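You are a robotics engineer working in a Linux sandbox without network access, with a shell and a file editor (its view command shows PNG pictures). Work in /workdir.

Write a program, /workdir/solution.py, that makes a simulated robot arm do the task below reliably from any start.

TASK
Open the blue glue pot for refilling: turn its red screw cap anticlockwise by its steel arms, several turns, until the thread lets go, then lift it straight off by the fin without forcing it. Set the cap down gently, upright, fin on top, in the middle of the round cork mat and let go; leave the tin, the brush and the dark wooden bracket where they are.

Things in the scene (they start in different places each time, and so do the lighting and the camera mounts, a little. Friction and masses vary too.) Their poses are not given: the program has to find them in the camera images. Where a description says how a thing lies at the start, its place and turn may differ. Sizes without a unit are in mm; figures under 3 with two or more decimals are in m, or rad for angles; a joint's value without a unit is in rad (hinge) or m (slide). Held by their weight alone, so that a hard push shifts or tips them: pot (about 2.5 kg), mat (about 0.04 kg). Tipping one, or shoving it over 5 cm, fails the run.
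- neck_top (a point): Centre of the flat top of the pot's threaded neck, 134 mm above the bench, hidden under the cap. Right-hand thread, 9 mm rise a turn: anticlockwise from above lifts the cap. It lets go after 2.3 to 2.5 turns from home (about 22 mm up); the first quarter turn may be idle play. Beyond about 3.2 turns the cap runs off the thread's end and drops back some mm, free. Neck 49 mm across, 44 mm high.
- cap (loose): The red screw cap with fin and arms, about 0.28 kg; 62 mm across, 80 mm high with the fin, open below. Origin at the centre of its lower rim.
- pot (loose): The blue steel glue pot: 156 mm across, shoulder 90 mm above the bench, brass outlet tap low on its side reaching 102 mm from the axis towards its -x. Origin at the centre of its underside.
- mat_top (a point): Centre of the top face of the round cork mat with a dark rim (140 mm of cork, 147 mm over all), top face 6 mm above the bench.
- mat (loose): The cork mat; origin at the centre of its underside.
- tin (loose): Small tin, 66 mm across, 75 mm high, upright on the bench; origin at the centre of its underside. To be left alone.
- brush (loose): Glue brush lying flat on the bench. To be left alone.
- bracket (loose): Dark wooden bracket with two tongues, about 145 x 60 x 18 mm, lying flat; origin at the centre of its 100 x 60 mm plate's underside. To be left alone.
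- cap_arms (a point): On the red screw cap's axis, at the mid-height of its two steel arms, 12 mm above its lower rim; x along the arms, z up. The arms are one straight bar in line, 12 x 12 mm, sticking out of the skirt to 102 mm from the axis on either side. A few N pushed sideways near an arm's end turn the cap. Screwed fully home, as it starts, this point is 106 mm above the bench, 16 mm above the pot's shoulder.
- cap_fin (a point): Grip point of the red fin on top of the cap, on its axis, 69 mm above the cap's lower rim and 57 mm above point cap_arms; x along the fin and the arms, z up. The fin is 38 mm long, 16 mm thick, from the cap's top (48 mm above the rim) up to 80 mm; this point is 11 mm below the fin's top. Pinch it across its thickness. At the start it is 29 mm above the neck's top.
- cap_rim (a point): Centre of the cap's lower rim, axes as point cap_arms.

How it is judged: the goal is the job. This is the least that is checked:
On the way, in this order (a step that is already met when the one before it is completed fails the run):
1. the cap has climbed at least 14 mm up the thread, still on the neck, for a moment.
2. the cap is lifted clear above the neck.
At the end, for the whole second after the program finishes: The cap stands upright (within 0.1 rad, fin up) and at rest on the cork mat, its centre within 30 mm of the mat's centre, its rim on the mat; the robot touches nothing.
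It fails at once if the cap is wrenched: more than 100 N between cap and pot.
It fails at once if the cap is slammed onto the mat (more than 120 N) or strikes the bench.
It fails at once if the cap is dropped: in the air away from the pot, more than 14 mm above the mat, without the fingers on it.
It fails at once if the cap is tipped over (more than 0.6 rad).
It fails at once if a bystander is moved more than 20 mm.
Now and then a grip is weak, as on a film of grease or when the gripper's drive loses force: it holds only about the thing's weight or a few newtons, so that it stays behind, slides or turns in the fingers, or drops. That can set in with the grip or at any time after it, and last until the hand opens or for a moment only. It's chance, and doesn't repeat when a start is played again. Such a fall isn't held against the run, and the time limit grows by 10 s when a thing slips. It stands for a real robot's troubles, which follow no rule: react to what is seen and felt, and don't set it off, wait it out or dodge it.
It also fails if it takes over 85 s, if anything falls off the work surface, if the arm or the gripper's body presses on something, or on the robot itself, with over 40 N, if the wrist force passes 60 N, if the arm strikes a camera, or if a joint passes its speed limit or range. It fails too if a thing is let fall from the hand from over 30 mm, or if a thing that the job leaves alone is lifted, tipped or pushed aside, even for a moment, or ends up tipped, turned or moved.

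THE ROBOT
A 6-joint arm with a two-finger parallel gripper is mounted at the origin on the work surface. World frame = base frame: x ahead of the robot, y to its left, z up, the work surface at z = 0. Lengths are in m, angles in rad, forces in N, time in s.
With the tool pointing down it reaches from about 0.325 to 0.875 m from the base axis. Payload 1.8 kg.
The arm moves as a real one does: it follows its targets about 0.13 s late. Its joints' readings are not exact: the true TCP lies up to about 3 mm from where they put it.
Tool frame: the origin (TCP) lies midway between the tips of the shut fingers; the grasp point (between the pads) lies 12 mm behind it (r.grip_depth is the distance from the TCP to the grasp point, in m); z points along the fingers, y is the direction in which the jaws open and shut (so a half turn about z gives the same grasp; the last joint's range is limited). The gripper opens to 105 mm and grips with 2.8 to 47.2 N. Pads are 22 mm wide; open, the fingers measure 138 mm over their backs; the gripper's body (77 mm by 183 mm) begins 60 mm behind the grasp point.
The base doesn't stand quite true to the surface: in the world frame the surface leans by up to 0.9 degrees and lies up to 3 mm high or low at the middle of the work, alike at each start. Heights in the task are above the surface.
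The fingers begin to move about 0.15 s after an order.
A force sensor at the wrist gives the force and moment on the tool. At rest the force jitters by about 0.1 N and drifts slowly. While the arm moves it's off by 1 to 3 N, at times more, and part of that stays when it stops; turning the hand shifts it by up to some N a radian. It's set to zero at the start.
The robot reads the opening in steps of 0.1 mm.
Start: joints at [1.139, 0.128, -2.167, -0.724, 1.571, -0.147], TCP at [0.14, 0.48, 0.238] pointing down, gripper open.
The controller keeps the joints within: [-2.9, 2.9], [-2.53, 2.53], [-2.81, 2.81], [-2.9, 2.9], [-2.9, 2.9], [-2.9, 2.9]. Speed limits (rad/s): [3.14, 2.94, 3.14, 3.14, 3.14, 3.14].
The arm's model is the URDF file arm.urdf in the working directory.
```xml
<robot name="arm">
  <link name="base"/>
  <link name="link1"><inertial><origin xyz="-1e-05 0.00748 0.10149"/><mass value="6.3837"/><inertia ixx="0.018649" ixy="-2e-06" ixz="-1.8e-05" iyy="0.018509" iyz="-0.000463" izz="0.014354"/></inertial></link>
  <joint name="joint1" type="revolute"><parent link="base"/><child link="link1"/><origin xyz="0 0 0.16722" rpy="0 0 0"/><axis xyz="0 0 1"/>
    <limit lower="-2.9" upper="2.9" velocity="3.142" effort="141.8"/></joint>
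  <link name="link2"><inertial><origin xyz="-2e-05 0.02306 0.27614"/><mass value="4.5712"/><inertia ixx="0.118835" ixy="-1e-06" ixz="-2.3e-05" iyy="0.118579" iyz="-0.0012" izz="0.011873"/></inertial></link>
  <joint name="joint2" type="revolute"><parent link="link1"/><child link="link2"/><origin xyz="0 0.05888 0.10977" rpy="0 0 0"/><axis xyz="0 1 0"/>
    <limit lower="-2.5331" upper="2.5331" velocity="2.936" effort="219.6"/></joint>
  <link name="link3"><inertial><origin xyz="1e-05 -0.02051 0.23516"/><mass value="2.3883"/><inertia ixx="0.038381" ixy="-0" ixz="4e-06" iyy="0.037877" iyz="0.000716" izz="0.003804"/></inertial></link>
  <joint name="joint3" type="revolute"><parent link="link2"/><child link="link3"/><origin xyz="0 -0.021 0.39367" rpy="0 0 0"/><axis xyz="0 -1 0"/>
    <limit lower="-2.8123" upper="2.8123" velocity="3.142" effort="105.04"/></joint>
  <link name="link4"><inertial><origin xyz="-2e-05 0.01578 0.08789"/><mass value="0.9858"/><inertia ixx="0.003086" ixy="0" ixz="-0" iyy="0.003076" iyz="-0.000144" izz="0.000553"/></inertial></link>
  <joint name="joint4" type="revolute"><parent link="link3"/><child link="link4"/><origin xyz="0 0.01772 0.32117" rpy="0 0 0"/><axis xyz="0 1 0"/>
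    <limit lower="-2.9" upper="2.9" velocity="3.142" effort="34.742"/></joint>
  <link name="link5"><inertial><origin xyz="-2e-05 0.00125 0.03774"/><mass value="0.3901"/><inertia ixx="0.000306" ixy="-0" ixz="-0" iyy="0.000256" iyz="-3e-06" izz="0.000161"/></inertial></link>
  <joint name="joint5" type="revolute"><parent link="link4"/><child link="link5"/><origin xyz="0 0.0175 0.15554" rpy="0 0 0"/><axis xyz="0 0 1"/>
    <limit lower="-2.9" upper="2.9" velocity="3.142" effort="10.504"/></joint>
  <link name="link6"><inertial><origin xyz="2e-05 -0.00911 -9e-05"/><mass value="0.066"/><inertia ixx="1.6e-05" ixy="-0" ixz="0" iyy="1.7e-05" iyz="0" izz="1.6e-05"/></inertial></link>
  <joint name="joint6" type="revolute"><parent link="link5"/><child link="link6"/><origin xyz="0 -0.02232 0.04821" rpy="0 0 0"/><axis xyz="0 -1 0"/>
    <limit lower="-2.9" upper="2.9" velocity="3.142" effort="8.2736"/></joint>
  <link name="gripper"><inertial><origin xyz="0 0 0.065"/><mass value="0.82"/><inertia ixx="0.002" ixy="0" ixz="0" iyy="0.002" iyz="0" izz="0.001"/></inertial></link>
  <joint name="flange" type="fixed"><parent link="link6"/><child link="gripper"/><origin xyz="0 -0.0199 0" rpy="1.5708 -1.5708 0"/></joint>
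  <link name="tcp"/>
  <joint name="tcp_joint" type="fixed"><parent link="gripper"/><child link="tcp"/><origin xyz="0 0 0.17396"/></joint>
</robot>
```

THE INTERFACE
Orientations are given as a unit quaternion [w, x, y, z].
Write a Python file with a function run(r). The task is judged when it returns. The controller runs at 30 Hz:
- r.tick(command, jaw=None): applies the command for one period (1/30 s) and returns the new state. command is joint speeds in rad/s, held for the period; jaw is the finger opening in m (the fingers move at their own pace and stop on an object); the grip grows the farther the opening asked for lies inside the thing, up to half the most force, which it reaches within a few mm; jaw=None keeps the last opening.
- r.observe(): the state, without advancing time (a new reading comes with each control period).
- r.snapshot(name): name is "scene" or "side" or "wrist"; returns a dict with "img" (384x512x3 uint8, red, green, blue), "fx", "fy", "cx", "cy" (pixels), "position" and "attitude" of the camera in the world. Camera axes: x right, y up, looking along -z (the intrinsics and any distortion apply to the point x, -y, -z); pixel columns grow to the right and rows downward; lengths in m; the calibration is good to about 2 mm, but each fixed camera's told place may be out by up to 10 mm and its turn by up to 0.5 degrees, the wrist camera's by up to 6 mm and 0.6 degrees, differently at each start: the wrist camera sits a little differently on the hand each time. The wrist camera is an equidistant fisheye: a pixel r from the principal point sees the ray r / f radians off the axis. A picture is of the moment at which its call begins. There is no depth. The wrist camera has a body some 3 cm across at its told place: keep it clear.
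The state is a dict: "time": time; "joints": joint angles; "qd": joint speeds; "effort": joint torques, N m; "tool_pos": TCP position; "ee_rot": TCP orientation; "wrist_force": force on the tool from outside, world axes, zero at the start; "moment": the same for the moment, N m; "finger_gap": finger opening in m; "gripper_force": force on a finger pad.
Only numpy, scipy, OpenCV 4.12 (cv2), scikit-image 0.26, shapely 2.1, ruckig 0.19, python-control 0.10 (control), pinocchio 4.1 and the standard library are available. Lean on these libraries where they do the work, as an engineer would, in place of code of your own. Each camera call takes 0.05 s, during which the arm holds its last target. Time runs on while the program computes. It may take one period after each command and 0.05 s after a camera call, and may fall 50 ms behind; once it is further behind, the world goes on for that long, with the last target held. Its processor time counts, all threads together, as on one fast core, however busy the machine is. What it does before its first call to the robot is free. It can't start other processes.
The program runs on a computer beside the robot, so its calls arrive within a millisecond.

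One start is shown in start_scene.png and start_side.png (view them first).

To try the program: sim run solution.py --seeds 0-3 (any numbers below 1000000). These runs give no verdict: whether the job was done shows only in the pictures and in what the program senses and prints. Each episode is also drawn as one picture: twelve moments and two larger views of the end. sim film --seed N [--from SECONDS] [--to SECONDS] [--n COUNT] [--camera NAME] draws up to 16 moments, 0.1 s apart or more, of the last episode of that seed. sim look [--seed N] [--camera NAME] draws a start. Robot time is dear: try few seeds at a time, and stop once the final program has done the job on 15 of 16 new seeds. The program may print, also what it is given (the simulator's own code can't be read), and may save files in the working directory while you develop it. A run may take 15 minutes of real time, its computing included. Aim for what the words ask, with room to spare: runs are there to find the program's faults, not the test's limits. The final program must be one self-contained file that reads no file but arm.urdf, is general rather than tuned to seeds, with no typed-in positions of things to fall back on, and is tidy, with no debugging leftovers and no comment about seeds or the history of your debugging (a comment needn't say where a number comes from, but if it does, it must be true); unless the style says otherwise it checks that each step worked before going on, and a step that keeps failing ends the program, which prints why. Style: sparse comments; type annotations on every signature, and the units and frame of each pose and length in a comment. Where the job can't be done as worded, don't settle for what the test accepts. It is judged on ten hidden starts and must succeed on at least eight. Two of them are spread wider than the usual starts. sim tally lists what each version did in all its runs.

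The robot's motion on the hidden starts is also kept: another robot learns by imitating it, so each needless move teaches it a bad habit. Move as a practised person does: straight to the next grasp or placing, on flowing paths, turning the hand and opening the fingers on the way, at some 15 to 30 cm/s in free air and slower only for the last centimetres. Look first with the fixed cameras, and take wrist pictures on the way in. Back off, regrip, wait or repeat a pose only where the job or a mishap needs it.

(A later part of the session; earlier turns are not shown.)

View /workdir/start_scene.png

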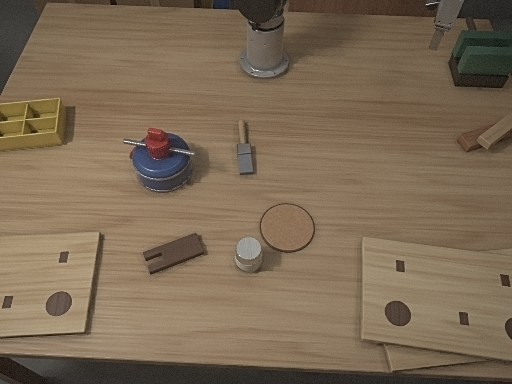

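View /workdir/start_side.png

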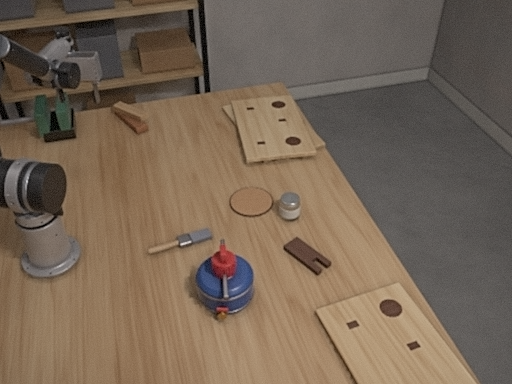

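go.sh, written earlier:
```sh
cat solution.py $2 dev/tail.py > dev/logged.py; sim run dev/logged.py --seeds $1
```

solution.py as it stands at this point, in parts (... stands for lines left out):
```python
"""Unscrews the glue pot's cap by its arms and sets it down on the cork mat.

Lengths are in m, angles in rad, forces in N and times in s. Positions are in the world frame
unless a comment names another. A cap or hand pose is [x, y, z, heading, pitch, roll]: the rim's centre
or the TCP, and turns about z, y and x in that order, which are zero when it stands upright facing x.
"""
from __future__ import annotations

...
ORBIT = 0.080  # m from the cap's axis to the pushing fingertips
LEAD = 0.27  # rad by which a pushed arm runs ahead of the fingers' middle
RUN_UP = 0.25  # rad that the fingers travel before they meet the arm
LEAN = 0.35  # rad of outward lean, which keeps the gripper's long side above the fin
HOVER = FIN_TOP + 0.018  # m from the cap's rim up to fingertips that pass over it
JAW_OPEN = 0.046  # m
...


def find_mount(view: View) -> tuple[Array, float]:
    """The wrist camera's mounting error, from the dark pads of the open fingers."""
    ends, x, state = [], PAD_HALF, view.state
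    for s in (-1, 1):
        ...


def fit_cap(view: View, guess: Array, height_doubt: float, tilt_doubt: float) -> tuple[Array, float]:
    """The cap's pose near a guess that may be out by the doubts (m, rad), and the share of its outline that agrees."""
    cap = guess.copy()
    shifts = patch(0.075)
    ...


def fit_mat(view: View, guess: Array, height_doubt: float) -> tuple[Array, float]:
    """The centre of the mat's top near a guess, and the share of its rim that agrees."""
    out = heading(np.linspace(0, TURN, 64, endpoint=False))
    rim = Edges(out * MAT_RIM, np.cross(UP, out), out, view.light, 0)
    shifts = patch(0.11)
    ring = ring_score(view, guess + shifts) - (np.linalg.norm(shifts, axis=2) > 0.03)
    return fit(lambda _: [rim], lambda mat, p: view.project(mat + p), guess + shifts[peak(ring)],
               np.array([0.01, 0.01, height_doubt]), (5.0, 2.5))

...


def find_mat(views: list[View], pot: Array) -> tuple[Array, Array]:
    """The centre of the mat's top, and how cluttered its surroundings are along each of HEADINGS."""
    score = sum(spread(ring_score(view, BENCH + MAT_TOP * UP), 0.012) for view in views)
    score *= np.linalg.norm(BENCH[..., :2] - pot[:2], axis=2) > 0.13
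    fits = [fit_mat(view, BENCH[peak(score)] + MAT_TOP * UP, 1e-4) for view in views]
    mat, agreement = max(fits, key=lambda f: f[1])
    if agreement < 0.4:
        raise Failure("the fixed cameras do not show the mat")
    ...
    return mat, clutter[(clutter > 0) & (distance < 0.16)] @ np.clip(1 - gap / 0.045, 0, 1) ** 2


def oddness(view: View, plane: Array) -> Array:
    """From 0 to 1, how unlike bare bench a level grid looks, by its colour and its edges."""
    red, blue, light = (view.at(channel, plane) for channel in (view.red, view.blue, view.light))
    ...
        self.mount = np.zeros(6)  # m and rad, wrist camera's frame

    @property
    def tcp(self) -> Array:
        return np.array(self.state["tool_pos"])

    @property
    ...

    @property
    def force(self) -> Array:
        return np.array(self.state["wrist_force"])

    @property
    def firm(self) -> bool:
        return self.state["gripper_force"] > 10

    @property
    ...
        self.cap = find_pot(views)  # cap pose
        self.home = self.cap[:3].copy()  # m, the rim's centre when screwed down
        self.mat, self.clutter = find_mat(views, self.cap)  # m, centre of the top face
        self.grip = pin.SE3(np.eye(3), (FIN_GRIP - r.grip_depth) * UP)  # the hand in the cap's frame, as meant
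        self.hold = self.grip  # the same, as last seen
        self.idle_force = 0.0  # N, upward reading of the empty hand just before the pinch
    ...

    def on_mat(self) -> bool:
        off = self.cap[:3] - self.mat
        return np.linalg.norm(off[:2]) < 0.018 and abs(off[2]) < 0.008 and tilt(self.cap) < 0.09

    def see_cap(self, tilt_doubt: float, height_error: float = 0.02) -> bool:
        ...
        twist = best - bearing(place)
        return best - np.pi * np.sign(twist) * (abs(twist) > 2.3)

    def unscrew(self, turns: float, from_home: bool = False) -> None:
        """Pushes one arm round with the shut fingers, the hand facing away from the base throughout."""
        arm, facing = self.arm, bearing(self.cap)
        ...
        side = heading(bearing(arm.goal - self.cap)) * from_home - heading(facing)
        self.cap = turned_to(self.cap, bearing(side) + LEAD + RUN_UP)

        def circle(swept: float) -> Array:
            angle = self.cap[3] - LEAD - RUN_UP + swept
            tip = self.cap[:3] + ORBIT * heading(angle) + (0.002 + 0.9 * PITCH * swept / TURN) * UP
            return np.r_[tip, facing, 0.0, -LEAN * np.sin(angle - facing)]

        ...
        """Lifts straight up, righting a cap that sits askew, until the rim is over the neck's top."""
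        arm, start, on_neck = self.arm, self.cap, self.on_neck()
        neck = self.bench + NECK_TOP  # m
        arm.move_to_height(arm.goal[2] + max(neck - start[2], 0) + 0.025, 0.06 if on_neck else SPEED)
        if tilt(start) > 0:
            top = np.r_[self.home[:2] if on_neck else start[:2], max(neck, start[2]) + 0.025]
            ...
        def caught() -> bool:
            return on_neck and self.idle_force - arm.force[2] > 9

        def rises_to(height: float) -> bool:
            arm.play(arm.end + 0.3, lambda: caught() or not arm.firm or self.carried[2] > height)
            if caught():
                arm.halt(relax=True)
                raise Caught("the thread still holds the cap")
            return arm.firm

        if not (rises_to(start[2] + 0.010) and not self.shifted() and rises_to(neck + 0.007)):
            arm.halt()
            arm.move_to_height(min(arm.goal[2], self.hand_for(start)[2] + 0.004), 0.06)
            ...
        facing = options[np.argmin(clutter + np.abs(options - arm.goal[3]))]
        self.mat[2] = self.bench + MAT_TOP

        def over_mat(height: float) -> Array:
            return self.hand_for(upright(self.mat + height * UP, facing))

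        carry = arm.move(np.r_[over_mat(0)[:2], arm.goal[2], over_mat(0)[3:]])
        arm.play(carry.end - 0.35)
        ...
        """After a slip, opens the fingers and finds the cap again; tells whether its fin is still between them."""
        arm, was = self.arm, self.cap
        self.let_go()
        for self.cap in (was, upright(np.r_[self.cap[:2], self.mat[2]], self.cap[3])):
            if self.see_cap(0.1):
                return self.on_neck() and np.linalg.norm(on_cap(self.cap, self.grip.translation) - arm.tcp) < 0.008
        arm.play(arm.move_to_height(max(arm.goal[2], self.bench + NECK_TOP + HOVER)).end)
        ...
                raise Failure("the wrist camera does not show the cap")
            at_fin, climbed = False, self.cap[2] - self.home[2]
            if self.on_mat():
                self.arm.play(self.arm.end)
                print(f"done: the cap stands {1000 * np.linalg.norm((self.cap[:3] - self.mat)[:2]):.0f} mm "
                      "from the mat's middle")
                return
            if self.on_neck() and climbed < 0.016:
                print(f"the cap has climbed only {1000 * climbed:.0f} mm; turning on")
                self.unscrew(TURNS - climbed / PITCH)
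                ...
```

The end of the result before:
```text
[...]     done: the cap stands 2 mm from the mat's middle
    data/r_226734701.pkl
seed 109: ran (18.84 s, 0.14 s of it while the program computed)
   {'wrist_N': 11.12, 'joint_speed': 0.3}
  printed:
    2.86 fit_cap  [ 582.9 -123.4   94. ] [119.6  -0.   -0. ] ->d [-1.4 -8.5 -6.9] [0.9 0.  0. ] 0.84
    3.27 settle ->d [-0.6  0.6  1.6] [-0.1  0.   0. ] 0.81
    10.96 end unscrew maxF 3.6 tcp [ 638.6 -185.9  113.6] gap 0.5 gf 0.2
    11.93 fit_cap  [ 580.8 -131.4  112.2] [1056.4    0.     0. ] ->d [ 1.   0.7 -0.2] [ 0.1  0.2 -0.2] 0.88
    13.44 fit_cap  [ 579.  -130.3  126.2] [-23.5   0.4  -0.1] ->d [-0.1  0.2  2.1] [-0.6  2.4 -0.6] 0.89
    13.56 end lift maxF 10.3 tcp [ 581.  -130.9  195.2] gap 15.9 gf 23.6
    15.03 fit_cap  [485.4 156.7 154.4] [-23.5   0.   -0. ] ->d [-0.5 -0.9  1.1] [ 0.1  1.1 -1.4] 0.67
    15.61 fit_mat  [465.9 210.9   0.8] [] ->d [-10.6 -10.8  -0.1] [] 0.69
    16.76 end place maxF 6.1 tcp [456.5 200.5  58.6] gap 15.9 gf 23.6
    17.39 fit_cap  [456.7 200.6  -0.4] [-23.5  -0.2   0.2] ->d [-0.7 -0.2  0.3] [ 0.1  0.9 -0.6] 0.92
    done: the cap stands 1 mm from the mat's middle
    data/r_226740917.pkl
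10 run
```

```bash
cd /workdir; export OMP_NUM_THREADS=1; cat > dev/t9.py <<'E'
import sys;sys.path.insert(0,'.')
from solution import *
import pickle,re
class R:
    def observe(s):return dict(joints=np.array([0,.4,-2.4,-1.2,1.571,0]),tool_pos=np.zeros(3),ee_rot=[0,1,0,0])
for r in(.36,.38,.40,.43,.55,.72,.77):
    a=Arm(R());best=1;q3=0;err=0
    for k in range(-20,73):
        ph=max(k,0)*TURN/72;tip=np.array([r,0,.091+.021])+ORBIT*heading(ph)
        a.joints=a.solve(np.r_[tip,0,0,-LEAN*np.sin(ph)])
        if k<0:continue
        pin.framesForwardKinematics(a.model,a.data,a.joints);T=a.data.oMf[a.tool];err=max(err,np.linalg.norm(T.translation-tip))
        cap=np.r_[r,0,.089+.023,ph+LEAD,0,0]
        P=(on_cap(cap,np.array([[x,y,.08] for x in np.linspace(-.019,.019,5) for y in(-.008,.008)]))-T.translation)@T.rotation
        d=np.linalg.norm(np.maximum(np.c_[abs(P[:,0])-.0385,abs(P[:,1])-.0915,P[:,2]+.072],0),axis=1).min();best=min(best,d);q3=min(q3,a.joints[2])
    print(r,'fin-body clearance mm',round(best*1e3,1),'q3',round(q3,2),'pos err',round(err*1e3,1))
im=np.full((600,1500,3),255,np.uint8)
for j,f in enumerate(re.findall(r'data/r_\d+.pkl',open('out.txt').read())[2:5]):
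    S=[s[2] for s in pickle.load(open(f,'rb'))['states']];t=np.array([s['time'] for s in S]);p=np.array([s['tool_pos'] for s in S])
    v=np.linalg.norm(np.diff(p,axis=0),axis=1)/np.diff(t)
    for y,c in((v*500,(200,0,0)),(p[1:,2]*600,(0,140,0))):cv2.polylines(im,[np.c_[t[1:]*80,195+200*j-y].astype(np.int32)],False,c,1)
    cv2.line(im,(0,195+200*j),(1500,195+200*j),(0,0,0));cv2.line(im,(0,45+200*j),(1500,45+200*j),(200,200,200))
cv2.imwrite('m.png',im)
E
python3 dev/t9.py; ls -t pics | head -10
```

View /workdir/m.png

```text
0.36 fin-body clearance mm 0.0 q3 -2.76 pos err 1.9
0.38 fin-body clearance mm 0.7 q3 -2.76 pos err 1.4
0.4 fin-body clearance mm 4.5 q3 -2.76 pos err 1.0
0.43 fin-body clearance mm 5.5 q3 -2.76 pos err 0.1
0.55 fin-body clearance mm 5.5 q3 -2.41 pos err 0.0
0.72 fin-body clearance mm 5.5 q3 -1.85 pos err 0.0
0.77 fin-body clearance mm 5.5 q3 -1.66 pos err 0.0
film_49_109.png
film_49_108.png
film_49_107.png
film_49_106.png
film_49_105.png
film_49_104.png
film_49_103.png
film_49_102.png
film_49_101.png
film_49_100.png
```

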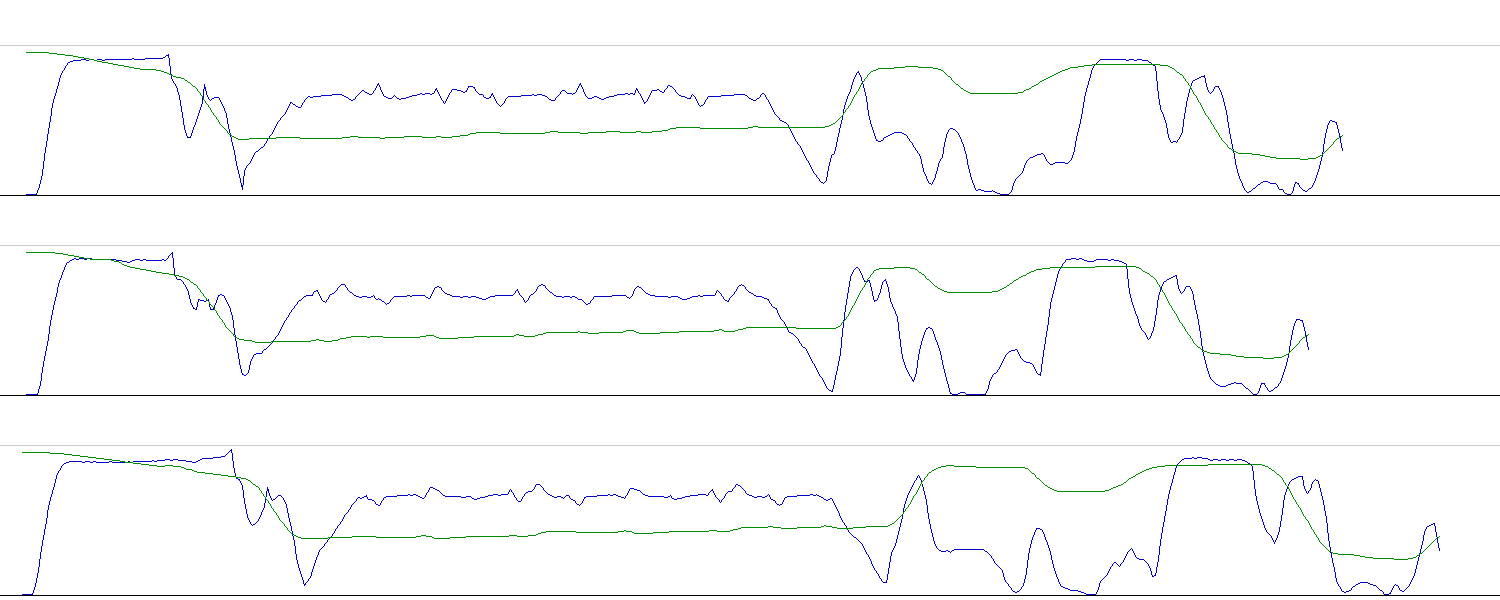

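```bash
cd /workdir; python3 - <<'E'
s=open('solution.py').read()
def rep(a,b):
    global s
    assert a in s,a
    s=s.replace(a,b)
rep("LEAN = 0.35","LEAN = 0.38")
rep("(0.002 + 0.9 * PITCH","(0.004 + 0.9 * PITCH")
rep("rises_to(start[2] + 0.010)","rises_to(start[2] + 0.014)")
rep("shifts = patch(0.11)","shifts = patch(0.12)")
rep("(np.linalg.norm(shifts, axis=2) > 0.03)\n","(np.linalg.norm(shifts, axis=2) > 0.04)\n")
rep("abs(off[2]) < 0.008","abs(off[2]) < 0.012")
rep("self.arm.play(self.arm.end)\n                print","self.arm.play(self.arm.end + 0.15)\n                print")
a=s.index("    mat, agreement = max(fits, key=lambda f: f[1])");b=s.index("def oddness")
s=s[:a]+'''    centres = [centre for centre, agreement in fits if agreement > 0.4]
    if not centres:
        raise Failure("the fixed cameras do not show the mat")
    mat, around = np.mean(centres, 0), patch(0.16)
    clutter = np.min([oddness(view, (centre if agreement > 0.4 else mat) + around)
                      for view, (centre, agreement) in zip(views, fits)], 0)
    clutter[np.linalg.norm(around, axis=2) < 0.088] = 0
    clutter[np.linalg.norm((mat + around - pot[:3])[..., :2], axis=2) < 0.105] = 1
    along, across = (np.abs(around[clutter > 0] @ heading(HEADINGS + a).T) for a in (0, np.pi / 2))
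    gap = np.hypot(np.maximum(along - ARM_REACH, 0), across)  # m from each cell to the arms
    return mat, clutter[clutter > 0] @ np.clip(1 - gap / 0.045, 0, 1) ** 2


'''+s[b:]
rep('''        for self.cap in (was, upright(np.r_[self.cap[:2], self.mat[2]], self.cap[3])):
''','''        below = upright(np.r_[self.cap[:2], self.mat[2]], self.cap[3])
        for guess in (was, below):
            self.cap = guess
''')
rep('''        arm.move_to_height(arm.goal[2] + max(neck''','''        arm.move_to_height(arm.goal[2] + max(neck''')
rep('''        if not (rises_to(start[2] + 0.014) and not self.shifted() and rises_to(neck + 0.007)):''','''        if not rises_to(start[2] + 0.014) or self.shifted() or not rises_to(neck + 0.007):''')
rep('''        def rises_to(height: float) -> bool:
''','''        def rises_to(height: float) -> bool:
            """Plays on until the rim is at a height (m); False if the grip weakens first."""
''')
rep('''        def circle(swept: float) -> Array:
''','''        def circle(swept: float) -> Array:
            """The hand pose after an angle (rad) of the orbit; the tips climb with the arms."""
''')
rep('''        def over_mat(height: float) -> Array:
''','''        def over_mat(height: float) -> Array:
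            """The hand pose that holds the rim a height (m) above the mat's middle."""
''')
rep('''"""The centre of the mat's top near a guess, and''','''"""The centre (m) of the mat's top near a guess, and''')
rep('''"""The centre of the mat's top, and how''','''"""The centre (m) of the mat's top, and how''')
rep('''"""The wrist camera's mounting error, from the dark pads of the open fingers."""''','''"""The wrist camera's mounting error (m and rad, its own frame), from the pads of the open fingers."""''')
rep('''Lengths are in m, angles in rad, forces in N and times in s. Positions are in the world frame
unless a comment names another. A cap or hand pose is [x, y, z, heading, pitch, roll]: the rim's centre
or the TCP, and turns about z, y and x in that order, which are zero when it stands upright facing x.''',
'''Lengths are in m, angles in rad, forces in N and times in s. Positions are in the world frame unless
a comment names another. A cap or hand pose is [x, y, z, heading, pitch, roll]: the rim's centre or
the TCP, then turns about z, y and x, all zero when the cap's arms or the tool's x lie along the
world's x with the fin up or the fingers down.''')
rep('''            if self.on_neck() and climbed < 0.016:''','''            if self.on_neck() and climbed < 0.016:''')
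rep('''    """The cap's pose near a guess that may be out by the doubts (m, rad), and the share of its outline that agrees."""''','''    """The cap's pose near a guess that may be out by the doubts (m, rad), and the share that agrees."""''')
rep('''    def tcp(self) -> Array:
        return np.array(self.state["tool_pos"])''','''    def tcp(self) -> Array:
        return np.array(self.state["tool_pos"])  # m, world''')
rep('''return np.array(self.state["wrist_force"])''','''return np.array(self.state["wrist_force"])  # N, world''')
rep('''return self.state["gripper_force"] > 10''','''return self.state["gripper_force"] > 10  # N''')
rep("self.grip = pin.SE3(np.eye(3), (FIN_GRIP - r.grip_depth) * UP)  # the hand in the cap's frame, as meant","self.grip = pin.SE3(np.eye(3), (FIN_GRIP - r.grip_depth) * UP)  # the hand, m in the cap's frame, as meant")
rep("turns: float, from_home: bool = False) -> None:","turns: float, from_home: bool = False) -> None:")
open('solution.py','w').write(s)
E
sed -i 's/.091+.021/.093+.021/' dev/t9.py; OMP_NUM_THREADS=1 python3 dev/t9.py; awk 'length>120' solution.py; sed -n '/^def settle_cap/,/^class Stroke/p;/^class Job/,$p' solution.py
cat > dev/f_grease.py <<'E'
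_step=Arm.step;_D=dict(done=False,on=False)
Arm.firm=property(lambda s: s.state['gripper_force']>10 or _D['on'])
def _s(self):
    if self.holding and not _D['done']:
        _D['on']=True;self.jaw=0.0175
    elif _D['on']: _D.update(on=False,done=True)
    _step(self)
Arm.step=_s
E
sh dev/go.sh 11 dev/f_grease.py | grep -v drawn; sh dev/go.sh 12 dev/f_drop24.py; sh dev/go.sh 13 dev/f_drop9.py
```

```text
0.36 fin-body clearance mm 0.0 q3 -2.76 pos err 1.9
0.38 fin-body clearance mm 2.2 q3 -2.76 pos err 1.4
0.4 fin-body clearance mm 7.0 q3 -2.76 pos err 0.9
0.43 fin-body clearance mm 8.1 q3 -2.76 pos err 0.1
0.55 fin-body clearance mm 8.1 q3 -2.41 pos err 0.0
0.72 fin-body clearance mm 8.1 q3 -1.85 pos err 0.0
0.77 fin-body clearance mm 8.1 q3 -1.66 pos err 0.0
def settle_cap(view: View, guess: Array, doubt: Array, reaches: tuple[float, ...],
               arms: bool = True) -> tuple[Array, float]:
    """The cap's pose from the edges within reach (px) of its outline, and the share of that which agrees."""
    return fit(lambda cap: cap_edges(view, cap)[:1 + arms], lambda cap, p: view.project(on_cap(cap, p)),
               guess, doubt, reaches)


def fit_cap(view: View, guess: Array, height_doubt: float, tilt_doubt: float) -> tuple[Array, float]:
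    """The cap's pose near a guess that may be out by the doubts (m, rad), and the share that agrees."""
    cap = guess.copy()
    shifts = patch(0.075)
    plane = on_cap(cap, 0.04 * UP) + shifts
    shown = view.shows(plane.reshape(-1, 3)).reshape(plane.shape[:2])
    red = np.where(shown, np.clip(view.at(view.red, plane) - 0.1, 0, 0.15), 0.07)
    cap[:3] += shifts[peak(ring_mean(red, 0, 0.036) - (np.linalg.norm(shifts, axis=2) > 0.035))]
    px_per_m = view.focal[0] / np.linalg.norm(view.pos - cap[:3])
    doubt = np.array([0.01, 0.01, height_doubt, 0.1, tilt_doubt, tilt_doubt])
    cap[3] += wrap(arm_heading(view, cap[:3]) - cap[3], np.pi)
    cap, _ = settle_cap(view, cap, doubt * [1, 1, 0.3, 0.1, 0.1, 0.1], (0.008 * px_per_m + 2,), arms=False)
    cap[3] = guess[3] + wrap(arm_heading(view, cap[:3]) - guess[3], np.pi)
    return settle_cap(view, cap, doubt, (0.010 * px_per_m + 2, 0.005 * px_per_m + 2, 4.0, 2.5))


def fit_mat(view: View, guess: Array, height_doubt: float) -> tuple[Array, float]:
    """The centre (m) of the mat's top near a guess, and the share of its rim that agrees."""
    out = heading(np.linspace(0, TURN, 64, endpoint=False))
    rim = Edges(out * MAT_RIM, np.cross(UP, out), out, view.light, 0)
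    shifts = patch(0.12)
    ring = ring_score(view, guess + shifts) - (np.linalg.norm(shifts, axis=2) > 0.04)
    return fit(lambda _: [rim], lambda mat, p: view.project(mat + p), guess + shifts[peak(ring)],
               np.array([0.01, 0.01, height_doubt]), (5.0, 2.5))


def ring_score(view: View, plane: Array) -> Array:
    """How much each point of a level grid looks like the middle of the mat's thin dark rim."""
    line = cv2.morphologyEx(view.at(view.light, plane), cv2.MORPH_BLACKHAT, np.ones((5, 5), np.uint8))
    line = np.minimum(line, 0.3)
    return ring_mean(line, MAT_RIM - CELL, MAT_RIM + CELL) - ring_mean(line, 0.03, 0.064)


def find_pot(views: list[View]) -> Array:
    """The pose of the cap on the pot, from the fixed cameras: red, with blue around it."""
    score = np.ones(BENCH.shape[:2])
    for view in views:
        red = ring_mean(np.clip(view.at(view.red, BENCH + (RIM_HOME + 0.036) * UP), 0, 0.4), 0, 0.034)
        blue = ring_mean(view.at(view.blue, BENCH + SHOULDER * UP) > -0.03, 0.04, 0.07)
        score *= red * spread(blue, 0.012)
    fits = [fit_cap(view, np.r_[BENCH[peak(score)] + RIM_HOME * UP, 0, 0, 0], 1e-4, 1e-3) for view in views]
    best, agreement = max(fits, key=lambda f: f[1])
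    if agreement < 0.4:
        raise Failure("the fixed cameras do not show the pot's cap")
    return np.r_[np.mean([cap[:3] for cap, _ in fits], 0), best[3], 0, 0]


def find_fallen(views: list[View], bench: float) -> Array:
    """The middle (m) of the red body on which the pictures agree best, at any height it can rest at."""
    best, middle = 0.0, None
    for z in bench + np.arange(0.03, 0.19, 0.025):
        reds = [ring_mean(np.clip(view.at(view.red, BENCH + z * UP) - 0.15, 0, 0.1), 0, 0.03) for view in views]
        score = sum(np.sqrt(red.clip(0)) for red in reds)
        if score.max() > best:
            best, middle = score.max(), BENCH[peak(score)] + z * UP
    if best < 0.25:
        raise Failure("the cap has fallen where no camera shows it")
    return middle


def find_mat(views: list[View], pot: Array) -> tuple[Array, Array]:
    """The centre (m) of the mat's top, and how cluttered its surroundings are along each of HEADINGS."""
    score = sum(spread(ring_score(view, BENCH + MAT_TOP * UP), 0.012) for view in views)
    score *= np.linalg.norm(BENCH[..., :2] - pot[:2], axis=2) > 0.13
    fits = [fit_mat(view, BENCH[peak(score)] + MAT_TOP * UP, 1e-4) for view in views]
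    centres = [centre for centre, agreement in fits if agreement > 0.4]
    if not centres:
        raise Failure("the fixed cameras do not show the mat")
    mat, around = np.mean(centres, 0), patch(0.16)
    clutter = np.min([oddness(view, (centre if agreement > 0.4 else mat) + around)
                      for view, (centre, agreement) in zip(views, fits)], 0)
    clutter[np.linalg.norm(around, axis=2) < 0.088] = 0
    clutter[np.linalg.norm((mat + around - pot[:3])[..., :2], axis=2) < 0.105] = 1
    along, across = (np.abs(around[clutter > 0] @ heading(HEADINGS + a).T) for a in (0, np.pi / 2))
    gap = np.hypot(np.maximum(along - ARM_REACH, 0), across)  # m from each cell to the arms
    return mat, clutter[clutter > 0] @ np.clip(1 - gap / 0.045, 0, 1) ** 2


def oddness(view: View, plane: Array) -> Array:
    """From 0 to 1, how unlike bare bench a level grid looks, by its colour and its edges."""
    red, blue, light = (view.at(channel, plane) for channel in (view.red, view.blue, view.light))
    edge = cv2.morphologyEx(cv2.GaussianBlur(light, (0, 0), 1), cv2.MORPH_GRADIENT, np.ones((3, 3), np.uint8))
    odd = np.max([np.abs(red - np.median(red)) / 0.04, np.abs(blue - np.median(blue)) / 0.06, edge / 0.1], 0)
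    return spread(np.clip(odd - 1, 0, 1), CELL)


# ---------------------------------------------------------------- moving

@dataclass
class Stroke:
class Job:
    def __init__(self, r: Any) -> None:
        self.arm = Arm(r)
        views = self.fixed_views()
        self.arm.mount, agreement = find_mount(View(r.snapshot("wrist"), self.arm.state))
        if agreement < 0.6:
            print("the pads are unclear in the wrist picture; using the camera's told pose")
            self.arm.mount = np.zeros(6)
        self.cap = find_pot(views)  # cap pose
        self.home = self.cap[:3].copy()  # m, the rim's centre when screwed down
        self.mat, self.clutter = find_mat(views, self.cap)  # m, centre of the top face
        self.grip = pin.SE3(np.eye(3), (FIN_GRIP - r.grip_depth) * UP)  # the hand, m in the cap's frame, as meant
        self.hold = self.grip  # the same, as last seen
        self.idle_force = 0.0  # N, upward reading of the empty hand just before the pinch

    def fixed_views(self) -> list[View]:
        return [View(self.arm.r.snapshot(name)) for name in ("scene", "side")]

    @property
    def bench(self) -> float:
        """Height of the bench at the pot, m."""
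        return self.home[2] - RIM_HOME

    @property
    def carried(self) -> Array:
        """The pose of the cap in the fingers."""
        return pose_of(self.arm.hand * self.hold.inverse(), self.arm.goal[3])

    def hand_for(self, cap: Array) -> Array:
        """The hand pose that holds the cap at a pose."""
        return pose_of(frame(cap) * self.hold, cap[3])

    def on_neck(self) -> bool:
        return np.linalg.norm(self.cap[:2] - self.home[:2]) < 0.012 and self.cap[2] < self.bench + NECK_TOP

    def on_mat(self) -> bool:
        off = self.cap[:3] - self.mat
        return np.linalg.norm(off[:2]) < 0.018 and abs(off[2]) < 0.012 and tilt(self.cap) < 0.09

    def see_cap(self, tilt_doubt: float, height_error: float = 0.02) -> bool:
        """Updates the cap's pose from a wrist picture, if that shows it within height_error (m) of where expected."""
        cap, agreement = fit_cap(self.arm.look(), self.cap, 0.01, tilt_doubt)
        seen = agreement > 0.6 and abs(cap[2] - self.cap[2]) < height_error
        if seen:
            self.cap = cap
        return seen

    def hand_heading(self, angle: float, place: Array) -> float:
        """The least turn that lines the hand up with a heading (rad) at a place (m), within the wrist's range."""
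        now = self.arm.goal[3]
        best = now + wrap(angle - now, np.pi)
        twist = best - bearing(place)
        return best - np.pi * np.sign(twist) * (abs(twist) > 2.3)

    def unscrew(self, turns: float, from_home: bool = False) -> None:
        """Pushes one arm round with the shut fingers, the hand facing away from the base throughout."""
        arm, facing = self.arm, bearing(self.cap)
        # Start at the arm on the side of the hand and the base, where the fingers leave the cap in view.
        side = heading(bearing(arm.goal - self.cap)) * from_home - heading(facing)
        self.cap = turned_to(self.cap, bearing(side) + LEAD + RUN_UP)

        def circle(swept: float) -> Array:
            """The hand pose after an angle (rad) of the orbit; the tips climb with the arms."""
            angle = self.cap[3] - LEAD - RUN_UP + swept
            tip = self.cap[:3] + ORBIT * heading(angle) + (0.004 + 0.9 * PITCH * swept / TURN) * UP
            return np.r_[tip, facing, 0.0, -LEAN * np.sin(angle - facing)]

        arm.jaw = 0.0
        travel = arm.move(upright(np.r_[circle(0)[:2], self.cap[2] + HOVER], facing))
        arm.play(travel.end - 0.45)
        if from_home and not any(self.see_cap(0.001, 0.016) for _ in range(TRIES)):
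            raise Failure("the wrist camera does not show the cap")
        arm.move(np.r_[circle(0)[:2], arm.goal[2:]])
        descent = arm.move(circle(0), 0.2, 0.0 if from_home else travel.end - 0.2)
        if from_home:
            arm.play(descent.start + 0.35)
            cap, agreement = settle_cap(arm.look(), self.cap, np.r_[[0.002] * 3, 0.02, 0.001, 0.001], (7.0, 4.0, 2.5))
            if agreement > 0.6 and np.linalg.norm(cap[:3] - self.cap[:3]) < 0.005:
                self.cap = cap
            arm.move(circle(0))
            self.home = self.cap[:3].copy()

        sweep, progress = RUN_UP + turns * TURN, np.linspace(0, 1, 100)
        path = CubicSpline(progress, np.array([circle(s * sweep) for s in progress]) - circle(0))
        orbit = arm.follow(path, sweep * ORBIT, 0.2, 0.25, arm.end - 0.2)
        arm.play(orbit.end - 0.15)
        rim = np.r_[self.home[:2], min(self.cap[2] + turns * PITCH, self.home[2] + TURNS * PITCH)]
        self.cap = upright(rim, self.cap[3] + turns * TURN)

    def reach_over_fin(self) -> bool:
        """Rises and swings over the fin, opening on the way; tells whether the cap is seen there."""
        arm = self.arm
        above = upright(self.cap[:3] + HOVER * UP, self.hand_heading(self.cap[3], self.cap))
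        rise = arm.move(upright(np.r_[arm.goal[:2], above[2]], arm.goal[3]))
        arm.move(above, start=rise.end - 0.42)
        arm.play(rise.end - 0.35)
        arm.jaw = JAW_OPEN
        arm.play(arm.end - 0.2)
        return any(self.see_cap(0.1) for _ in range(TRIES))

    def pinch(self) -> None:
        """Comes down along the cap's own axis and closes on the fin."""
        arm, self.hold = self.arm, self.grip
        self.cap = turned_to(self.cap, self.hand_heading(self.cap[3], self.cap))
        if tilt(self.cap) < 0.07:
            self.cap = upright(self.cap[:3], self.cap[3])
        grasp = self.hand_for(self.cap)
        shaft = attitude(grasp)[:, 2]
        line_up = arm.move(grasp + np.r_[shaft * (arm.goal[2] - grasp[2]) / shaft[2], 0, 0, 0])
        arm.play(arm.move(grasp, 0.12, line_up.end - 0.3).end - 0.03)
        arm.jaw = 0.0
        arm.play(arm.clock + 0.15)
        self.idle_force = arm.force[2]
        firm = arm.play(arm.clock + 0.5, lambda: arm.state["finger_gap"] < FIN_THICK + 0.002 and arm.firm)
        if not firm or arm.state["finger_gap"] < FIN_THICK - 0.004:
            raise Slipped("the fingers have no firm hold on the fin")
        self.hold = pin.SE3(np.eye(3), (arm.tcp - self.cap[:3]) @ shaft * UP)
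        arm.holding = True

    def shifted(self) -> bool:
        """Whether a wrist picture clearly shows the cap slid or turned in the fingers; if so the hold is updated."""
        view, believed = self.arm.look(), self.carried
        cap, agreement = fit_cap(view, believed, 0.01, 0.05)
        if agreement < 0.6 or (believed[2] - cap[2] < 0.006 and abs(cap[4] - believed[4]) < 0.12):
            return False
        if agreement < 0.15 + settle_cap(view, believed, np.r_[[0.0005] * 3, [0.005] * 3], (4.0, 2.5))[1]:
            return False
        self.hold = frame(cap).inverse() * self.arm.hand
        return True

    def lift(self) -> None:
        """Lifts straight up, righting a cap that sits askew, until the rim is over the neck's top."""
        arm, start, on_neck = self.arm, self.cap, self.on_neck()
        neck = self.bench + NECK_TOP  # m
        arm.move_to_height(arm.goal[2] + max(neck - start[2], 0) + 0.025, 0.06 if on_neck else SPEED)
        if tilt(start) > 0:
            top = np.r_[self.home[:2] if on_neck else start[:2], max(neck, start[2]) + 0.025]
            arm.move(self.hand_for(upright(top, start[3])), 0.08, arm.clock + 0.3)

        def caught() -> bool:
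            return on_neck and self.idle_force - arm.force[2] > 9

        def rises_to(height: float) -> bool:
            """Plays on until the rim is at a height (m); False if the grip weakens first."""
            arm.play(arm.end + 0.3, lambda: caught() or not arm.firm or self.carried[2] > height)
            if caught():
                arm.halt(relax=True)
                raise Caught("the thread still holds the cap")
            return arm.firm

        if not rises_to(start[2] + 0.014) or self.shifted() or not rises_to(neck + 0.007):
            arm.halt()
            arm.move_to_height(min(arm.goal[2], self.hand_for(start)[2] + 0.004), 0.06)
            self.lower(0.006)
            raise Slipped("the grip gave way in the lift")

    def place(self) -> None:
        """Carries the cap to the mat, its arms turned clear of the neighbours, and lowers it until it stands."""
        arm = self.arm
        options = np.array([self.hand_heading(a, self.mat) for a in np.r_[arm.goal[3], HEADINGS]])
        clutter = np.interp(options, HEADINGS, self.clutter, period=np.pi)
        facing = options[np.argmin(clutter + np.abs(options - arm.goal[3]))]
        self.mat[2] = self.bench + MAT_TOP

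        def over_mat(height: float) -> Array:
            """The hand pose that holds the rim a height (m) above the mat's middle."""
            return self.hand_for(upright(self.mat + height * UP, facing))

        carry = arm.move(np.r_[over_mat(0)[:2], arm.goal[2], over_mat(0)[3:]])
        arm.play(carry.end - 0.35)
        self.shifted()
        descent = arm.move(over_mat(0.007), 0.22)
        arm.play(descent.start + 0.5)
        mat, agreement = fit_mat(arm.look(), self.mat, 0.01)
        if agreement > 0.35:
            self.mat = mat
        arm.move(over_mat(0.007))
        if not self.lower(0.03) or self.carried[2] > self.mat[2] + 0.025:
            raise Failure("the cap was not felt to land on the mat")

    def lower(self, depth: float) -> bool:
        """Ends the motion in a creep down, by at most depth (m); tells whether the cap was felt to land."""
        arm, forces = self.arm, []
        near = arm.goal[2] + 0.004  # m; above it the hand moves fast and the force reading is rough
        creep = arm.move_to_height(arm.goal[2] - depth, 0.014, arm.end - 0.15)

        def landed() -> bool:
            forces.append(arm.force[2])
            return forces[-1] - np.median(forces) > (3.5 if arm.tcp[2] < near else 8.0)

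        with suppress(Blocked):
            if not arm.play(creep.end, landed):
                return False
        arm.halt(relax=True)
        arm.origin[2] += 0.002  # m, eases the push that the lagging joints still give
        return True

    def let_go(self) -> None:
        arm = self.arm
        self.cap = self.carried
        arm.holding, arm.jaw = False, JAW_OPEN
        arm.play(arm.clock + 1.0, lambda: arm.state["finger_gap"] > FIN_THICK + 0.006)

    def recover(self) -> bool:
        """After a slip, opens the fingers and finds the cap again; tells whether its fin is still between them."""
        arm, was = self.arm, self.cap
        self.let_go()
        below = upright(np.r_[self.cap[:2], self.mat[2]], self.cap[3])
        for guess in (was, below):
            self.cap = guess
            if self.see_cap(0.1):
                return self.on_neck() and np.linalg.norm(on_cap(self.cap, self.grip.translation) - arm.tcp) < 0.008
        arm.play(arm.move_to_height(max(arm.goal[2], self.bench + NECK_TOP + HOVER)).end)
        middle = find_fallen(self.fixed_views() + [arm.look()], self.bench)
        self.cap = upright(middle - 0.035 * UP, arm.goal[3])
        arm.play(arm.move(upright(np.r_[middle[:2], arm.goal[2]], self.hand_heading(arm.goal[3], middle))).end)
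        if not any(self.see_cap(0.1, 0.05) for _ in range(TRIES)) or tilt(self.cap) > 0.6:
            raise Failure("the cap has fallen over, and its fin cannot be pinched")
        return False

    def do(self) -> None:
        self.unscrew(TURNS, from_home=True)
        at_fin = False
        for _ in range(2 * TRIES):
            if not (at_fin or self.reach_over_fin()):
                raise Failure("the wrist camera does not show the cap")
            at_fin, climbed = False, self.cap[2] - self.home[2]
            if self.on_mat():
                self.arm.play(self.arm.end + 0.15)
                print(f"done: the cap stands {1000 * np.linalg.norm((self.cap[:3] - self.mat)[:2]):.0f} mm "
                      "from the mat's middle")
                return
            if self.on_neck() and climbed < 0.016:
                print(f"the cap has climbed only {1000 * climbed:.0f} mm; turning on")
                self.unscrew(TURNS - climbed / PITCH)
                continue
            try:
                self.pinch()
                self.lift()
                self.place()
                self.let_go()
            except Caught as trouble:
                print(f"{trouble}; turning on")
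                self.let_go()
                self.reach_over_fin()
                self.unscrew(0.3)
            except (Slipped, Blocked) as trouble:
                if isinstance(trouble, Blocked) and self.arm.holding:
                    raise
                print(f"{trouble}; taking it afresh")
                at_fin = self.recover()
        raise Failure("the cap is still not on the mat after many tries")


def run(r: Any) -> None:
    cv2.setNumThreads(0)
    try:
        Job(r).do()
    except Failure as failure:
        print(f"gave up: {failure}")
seed 11: ran (20.85 s)
  peaks (forces smoothed over 0.04 s; joint_speed as a share of its limit): {'wrist_N': 13.1, 'joint_speed': 0.58}
  printed:
    2.52 fit_cap guess [571.6 -57.3  94. ] [191.6  -0.   -0. ] ->d [ 0.5  0.3 -5.4] [-0.5 -0.   0. ] 0.85
    2.93 settle ->d [-0.   2.   0.9] [-0.1 -0.   0. ] 0.86
    10.58 end unscrew maxF 3.9 tcp [644.2 -23.3 116. ] gap 0.5 gf 0.1
    11.78 fit_cap guess [572.1 -55.  112.9] [1127.    0.    0.] ->d [-2.7 -1.2 -0.5] [ 4.7  0.8 -0.5] 0.78
    11.78 end reach_over_fin maxF 2.6 tcp [583.8 -43.4 212.7] gap 46.0 gf 0.0
    12.83 end pinch maxF 1.8 tcp [570.6 -55.9 172.7] gap 15.9 gf 23.5
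    13.4 fit_cap guess [568.7 -56.2 130. ] [51.8  0.   0. ] ->d [  2.1   0.9 -17.2] [-2.1 -0.1 -1.5] 0.78
    13.4 settle ->d [0.3 0.2 0. ] [-0.1 -0.   0. ] 0.3
    14.08 end lift maxF 6.0 tcp [571.  -56.7 191.4] gap 17.5 gf 2.3
    the grip gave way in the lift; taking it afresh
    14.32 end let_go maxF 8.2 tcp [570.8 -56.7 190.6] gap 26.6 gf 2.6
    14.35 fit_cap guess [569.4 -56.2 112.4] [51.8  0.   0. ] ->d [ 0.9  0.7 -0.1] [-3.   0.  -6.2] 0.8
    14.35 end recover maxF 8.2 tcp [570.4 -56.6 190.2] gap 32.1 gf 0.9
    14.63 fit_cap guess [570.3 -55.6 112.3] [48.8  0.  -6.2] ->d [1.1 0.2 1.1] [-2.3  0.7  4.1] 0.86
    14.63 end reach_over_fin maxF 1.3 tcp [569.5 -56.4 193.1] gap 46.0 gf 0.0
    15.58 end pinch maxF 2.6 tcp [572.5 -57.1 173.1] gap 15.9 gf 23.5
    16.18 fit_cap guess [569.9 -54.8 132.7] [46.5  0.   0.2] ->d [ 0.7  0.2 -0.6] [-0.6  0.3 -0.5] 0.73
    16.27 end lift maxF 9.8 tcp [570.9 -55.  199. ] gap 15.9 gf 23.6
    17.1 fit_cap guess [516.4  64.7 154.1] [45.4  0.   0. ] ->d [ 0.7  0.1 -1.6] [-0.5 -0.3  0. ] 0.45
    17.68 fit_mat guess [490.1 118.2   1.5] [] ->d [-0.1  4.1 -3. ] [] 0.7
    18.6 end place maxF 8.1 tcp [491.7 123.1  61.7] gap 15.9 gf 23.6
    18.83 end let_go maxF 16.4 tcp [490.3 122.9  60.9] gap 24.9 gf 0.0
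    19.23 fit_cap guess [492.1 123.1   2. ] [45.1 -0.3 -0.2] ->d [ 0.5 -0.2  0.7] [-0.1  1.7 -1.3] 0.77
    19.23 end reach_over_fin maxF 1.1 tcp [490.7 122.9  80.7] gap 46.0 gf 0.0
    done: the cap stands 3 mm from the mat's middle
    data/r_226883518.pkl
1 run
seed 12: ran (17.2 s, 0.07 s of it while the program computed)
  peaks (forces smoothed over 0.04 s; joint_speed as a share of its limit): {'wrist_N': 7.31, 'joint_speed': 0.59}
  printed:
    1.48 fit_cap guess [441.5 272.7  94. ] [245.1  -0.   -0. ] ->d [-3.6  5.2 -8.2] [ 0.7 -0.   0. ] 0.82
    1.9 settle ->d [ 0.5 -0.4  1. ] [ 0.1 -0.  -0. ] 0.9
    9.58 end unscrew maxF 3.5 tcp [453.  354.3 113. ] gap 0.5 gf 0.1
    10.98 fit_cap guess [438.4 277.6 110.3] [1181.9    0.     0. ] ->d [-0.   0.9  0.4] [2.5 2.1 0.3] 0.87
    10.98 end reach_over_fin maxF 1.8 tcp [435.6 289.3 208.8] gap 46.0 gf 0.0
    11.93 end pinch maxF 1.4 tcp [439.  279.4 170.9] gap 15.9 gf 23.6
    12.53 fit_cap guess [436.8 277.7 128.7] [104.3   0.    0.2] ->d [-0.2 -0.8  0.5] [-0.2  2.3 -0.2] 0.84
    12.62 end lift maxF 7.8 tcp [437.9 278.1 195.9] gap 15.9 gf 23.6
    INJECTED drop
    13.28 end place maxF 3.9 tcp [463.6 195.4 212.7] gap 4.7 gf 0.0
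    the cap left the fingers; taking it afresh
    13.62 end let_go maxF 1.7 tcp [471.1 161.5 211.6] gap 27.3 gf 0.0
    13.65 fit_cap guess [438.3 278.5 110.7] [104.4   0.    0. ] ->d [-11.   23.4  -0.1] [ 86.2 -13.8   1.9] 0.12
    13.73 fit_cap guess [463.8 195.4  -1.1] [104.5   0.    0. ] ->d [-20.8 -22.9  -0.3] [41.   0.4  0.2] 0.1
    15.6 fit_cap guess [600.  294.  -12.1] [104.4   0.    0. ] ->d [ 1.   0.1 -2. ] [33.9 -0.6 -2.3] 0.3
    15.68 fit_cap guess [600.  294.  -12.1] [104.4   0.    0. ] ->d [0.3 0.4 3.8] [34.1  0.7 -2.3] 0.37
    15.77 fit_cap guess [600.  294.  -12.1] [104.4   0.    0. ] ->d [-2.7  3.1 12.3] [34.5 -1.2 -1.9] 0.35
    15.85 fit_cap guess [600.  294.  -12.1] [104.4   0.    0. ] ->d [ 0.8  0.1 -0.6] [34.5 -0.  -2.1] 0.36
    15.85 end recover maxF 2.0 tcp [600.6 293.7 226.1] gap 46.0 gf 0.0
    gave up: the cap has fallen over, and its fin cannot be pinched
    data/r_226931420.pkl
seed 12 drawn, picture: /workdir/pics/film_51_12.png
1 run
seed 13: ran (34.22 s, 0.05 s of it while the program computed)
  peaks (forces smoothed over 0.04 s; joint_speed as a share of its limit): {'wrist_N': 27.03, 'joint_speed': 0.64}
  printed:
    2.43 fit_cap guess [516.3 -29.8  94. ] [99.2 -0.  -0. ] ->d [ 1.6 -1.7 -8. ] [1.5 0.  0. ] 0.85
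    2.85 settle ->d [0.1 1.  2.2] [-0.1  0.   0. ] 0.79
    10.53 end unscrew maxF 5.2 tcp [ 553.9 -100.8  114.3] gap 0.5 gf 0.1
    11.63 fit_cap guess [518.  -30.5 111.6] [1036.6    0.     0. ] ->d [0.8 1.6 5.2] [-0.3  7.2 -1. ] 0.71
    11.63 end reach_over_fin maxF 4.8 tcp [529.5 -43.1 212. ] gap 46.0 gf 0.0
    12.68 end pinch maxF 4.9 tcp [525.6 -33.4 174.4] gap 15.9 gf 23.5
    INJECTED drop
    13.48 end lift maxF 9.1 tcp [525.2 -35.8 196.5] gap 4.7 gf 0.0
    the cap left the fingers; taking it afresh
    13.82 end let_go maxF 28.7 tcp [528.9 -35.7 190.1] gap 27.3 gf 2.9
    13.85 fit_cap guess [518.7 -28.9 116.8] [-43.6   7.2  -1. ] ->d [-1.4 -3.2 -5.9] [-5.2 -4.4  9. ] 0.79
    13.85 end recover maxF 28.7 tcp [528.  -35.6 189.2] gap 33.6 gf 0.5
    14.2 fit_cap guess [517.4 -32.1 110.9] [-48.9   2.8   8. ] ->d [ 0.7  3.3 -2. ] [-1.4  4.6  4.3] 0.82
    14.2 end reach_over_fin maxF 9.9 tcp [519.9 -32.4 186. ] gap 46.0 gf 0.0
    15.45 end pinch maxF 5.1 tcp [514.1 -42.7 166.4] gap 15.9 gf 23.6
    15.82 end lift maxF 15.9 tcp [510.3 -41.2 168.1] gap 15.9 gf 23.6
    the thread still holds the cap; turning on
    16.05 end let_go maxF 25.5 tcp [513.2 -41.4 173.2] gap 24.9 gf 0.2
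    16.45 fit_cap guess [514.6 -27.1 110.7] [-50.3   7.9  12. ] ->d [-1.6 -0.1 -2.1] [ 1.4 -0.3  1.4] 0.75
    16.45 end reach_over_fin maxF 3.7 tcp [507.9 -38.2 180.2] gap 46.0 gf 0.0
    19.43 end unscrew maxF 5.7 tcp [449.5 -74.5 117.2] gap 0.5 gf 0.2
    20.73 fit_cap guess [518.  -30.5 111.3] [239.1   0.    0. ] ->d [-6.4 -0.3 -1.9] [  2.9 -12.8  -1.3] 0.9
    20.73 end reach_over_fin maxF 4.0 tcp [509.5 -41.3 211.7] gap 46.0 gf 0.0
    21.98 end pinch maxF 3.4 tcp [519.9 -18.7 166.6] gap 15.9 gf 23.5
    22.35 end lift maxF 16.0 tcp [516.4 -19.5 168.9] gap 15.9 gf 23.6
    the thread still holds the cap; turning on
    22.58 end let_go maxF 22.1 tcp [518.7 -20.4 173.4] gap 24.9 gf 0.0
    22.98 fit_cap guess [508.6 -30.3 111.5] [62.1 12.9  1.7] ->d [-2.9 -0.7 -2.5] [ 0.9  0.5 -0.5] 0.83
    22.98 end reach_over_fin maxF 2.8 tcp [514.3 -21.6 183.2] gap 46.0 gf 0.0
    26.17 end unscrew maxF 3.8 tcp [573.9 -74.  116.4] gap 0.5 gf 0.1
    27.1 fit_cap guess [518.  -30.5 111.6] [351.   0.   0.] ->d [-9.7  0.6 -2.6] [ -1.3 -16.1  -2.9] 0.68
    27.1 end reach_over_fin maxF 4.7 tcp [539.3 -40.9 213. ] gap 44.4 gf 0.0
    28.42 end pinch maxF 3.6 tcp [494.6 -23.2 166.6] gap 15.9 gf 23.5
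    29.08 fit_cap guess [505.6 -28.6 127.8] [-10.1 -11.1  -2.3] ->d [-0.9  0.5  2.7] [-0.6  5.9 -0.7] 0.8
    29.2 end lift maxF 11.0 tcp [501.1 -25.8 196.9] gap 15.9 gf 23.6
    30.23 fit_cap guess [495.8 148.9 154.8] [-10.6  -0.3  -0.1] ->d [-0.5  0.4  2.8] [-0.1  2.8  0.1] 0.77
    30.82 fit_mat guess [490.3 209.5   0.2] [] ->d [-0.3  2.9 -0.4] [] 0.72
    31.97 end place maxF 5.3 tcp [490.9 212.7  58.1] gap 15.9 gf 23.6
    32.2 end let_go maxF 8.8 tcp [490.5 212.7  57.1] gap 24.9 gf 0.0
    32.6 fit_cap guess [491.1 212.8  -1.4] [-10.3  -0.1   0.1] ->d [-0.3 -0.5  1.1] [ 0.   0.6 -1.2] 0.9
    32.6 end reach_over_fin maxF 3.7 tcp [488.7 212.2  76.8] gap 46.0 gf 0.0
    done: the cap stands 1 mm from the mat's middle
    data/r_227010133.pkl
seed 13 drawn, picture: /workdir/pics/film_52_13.png
1 run
```

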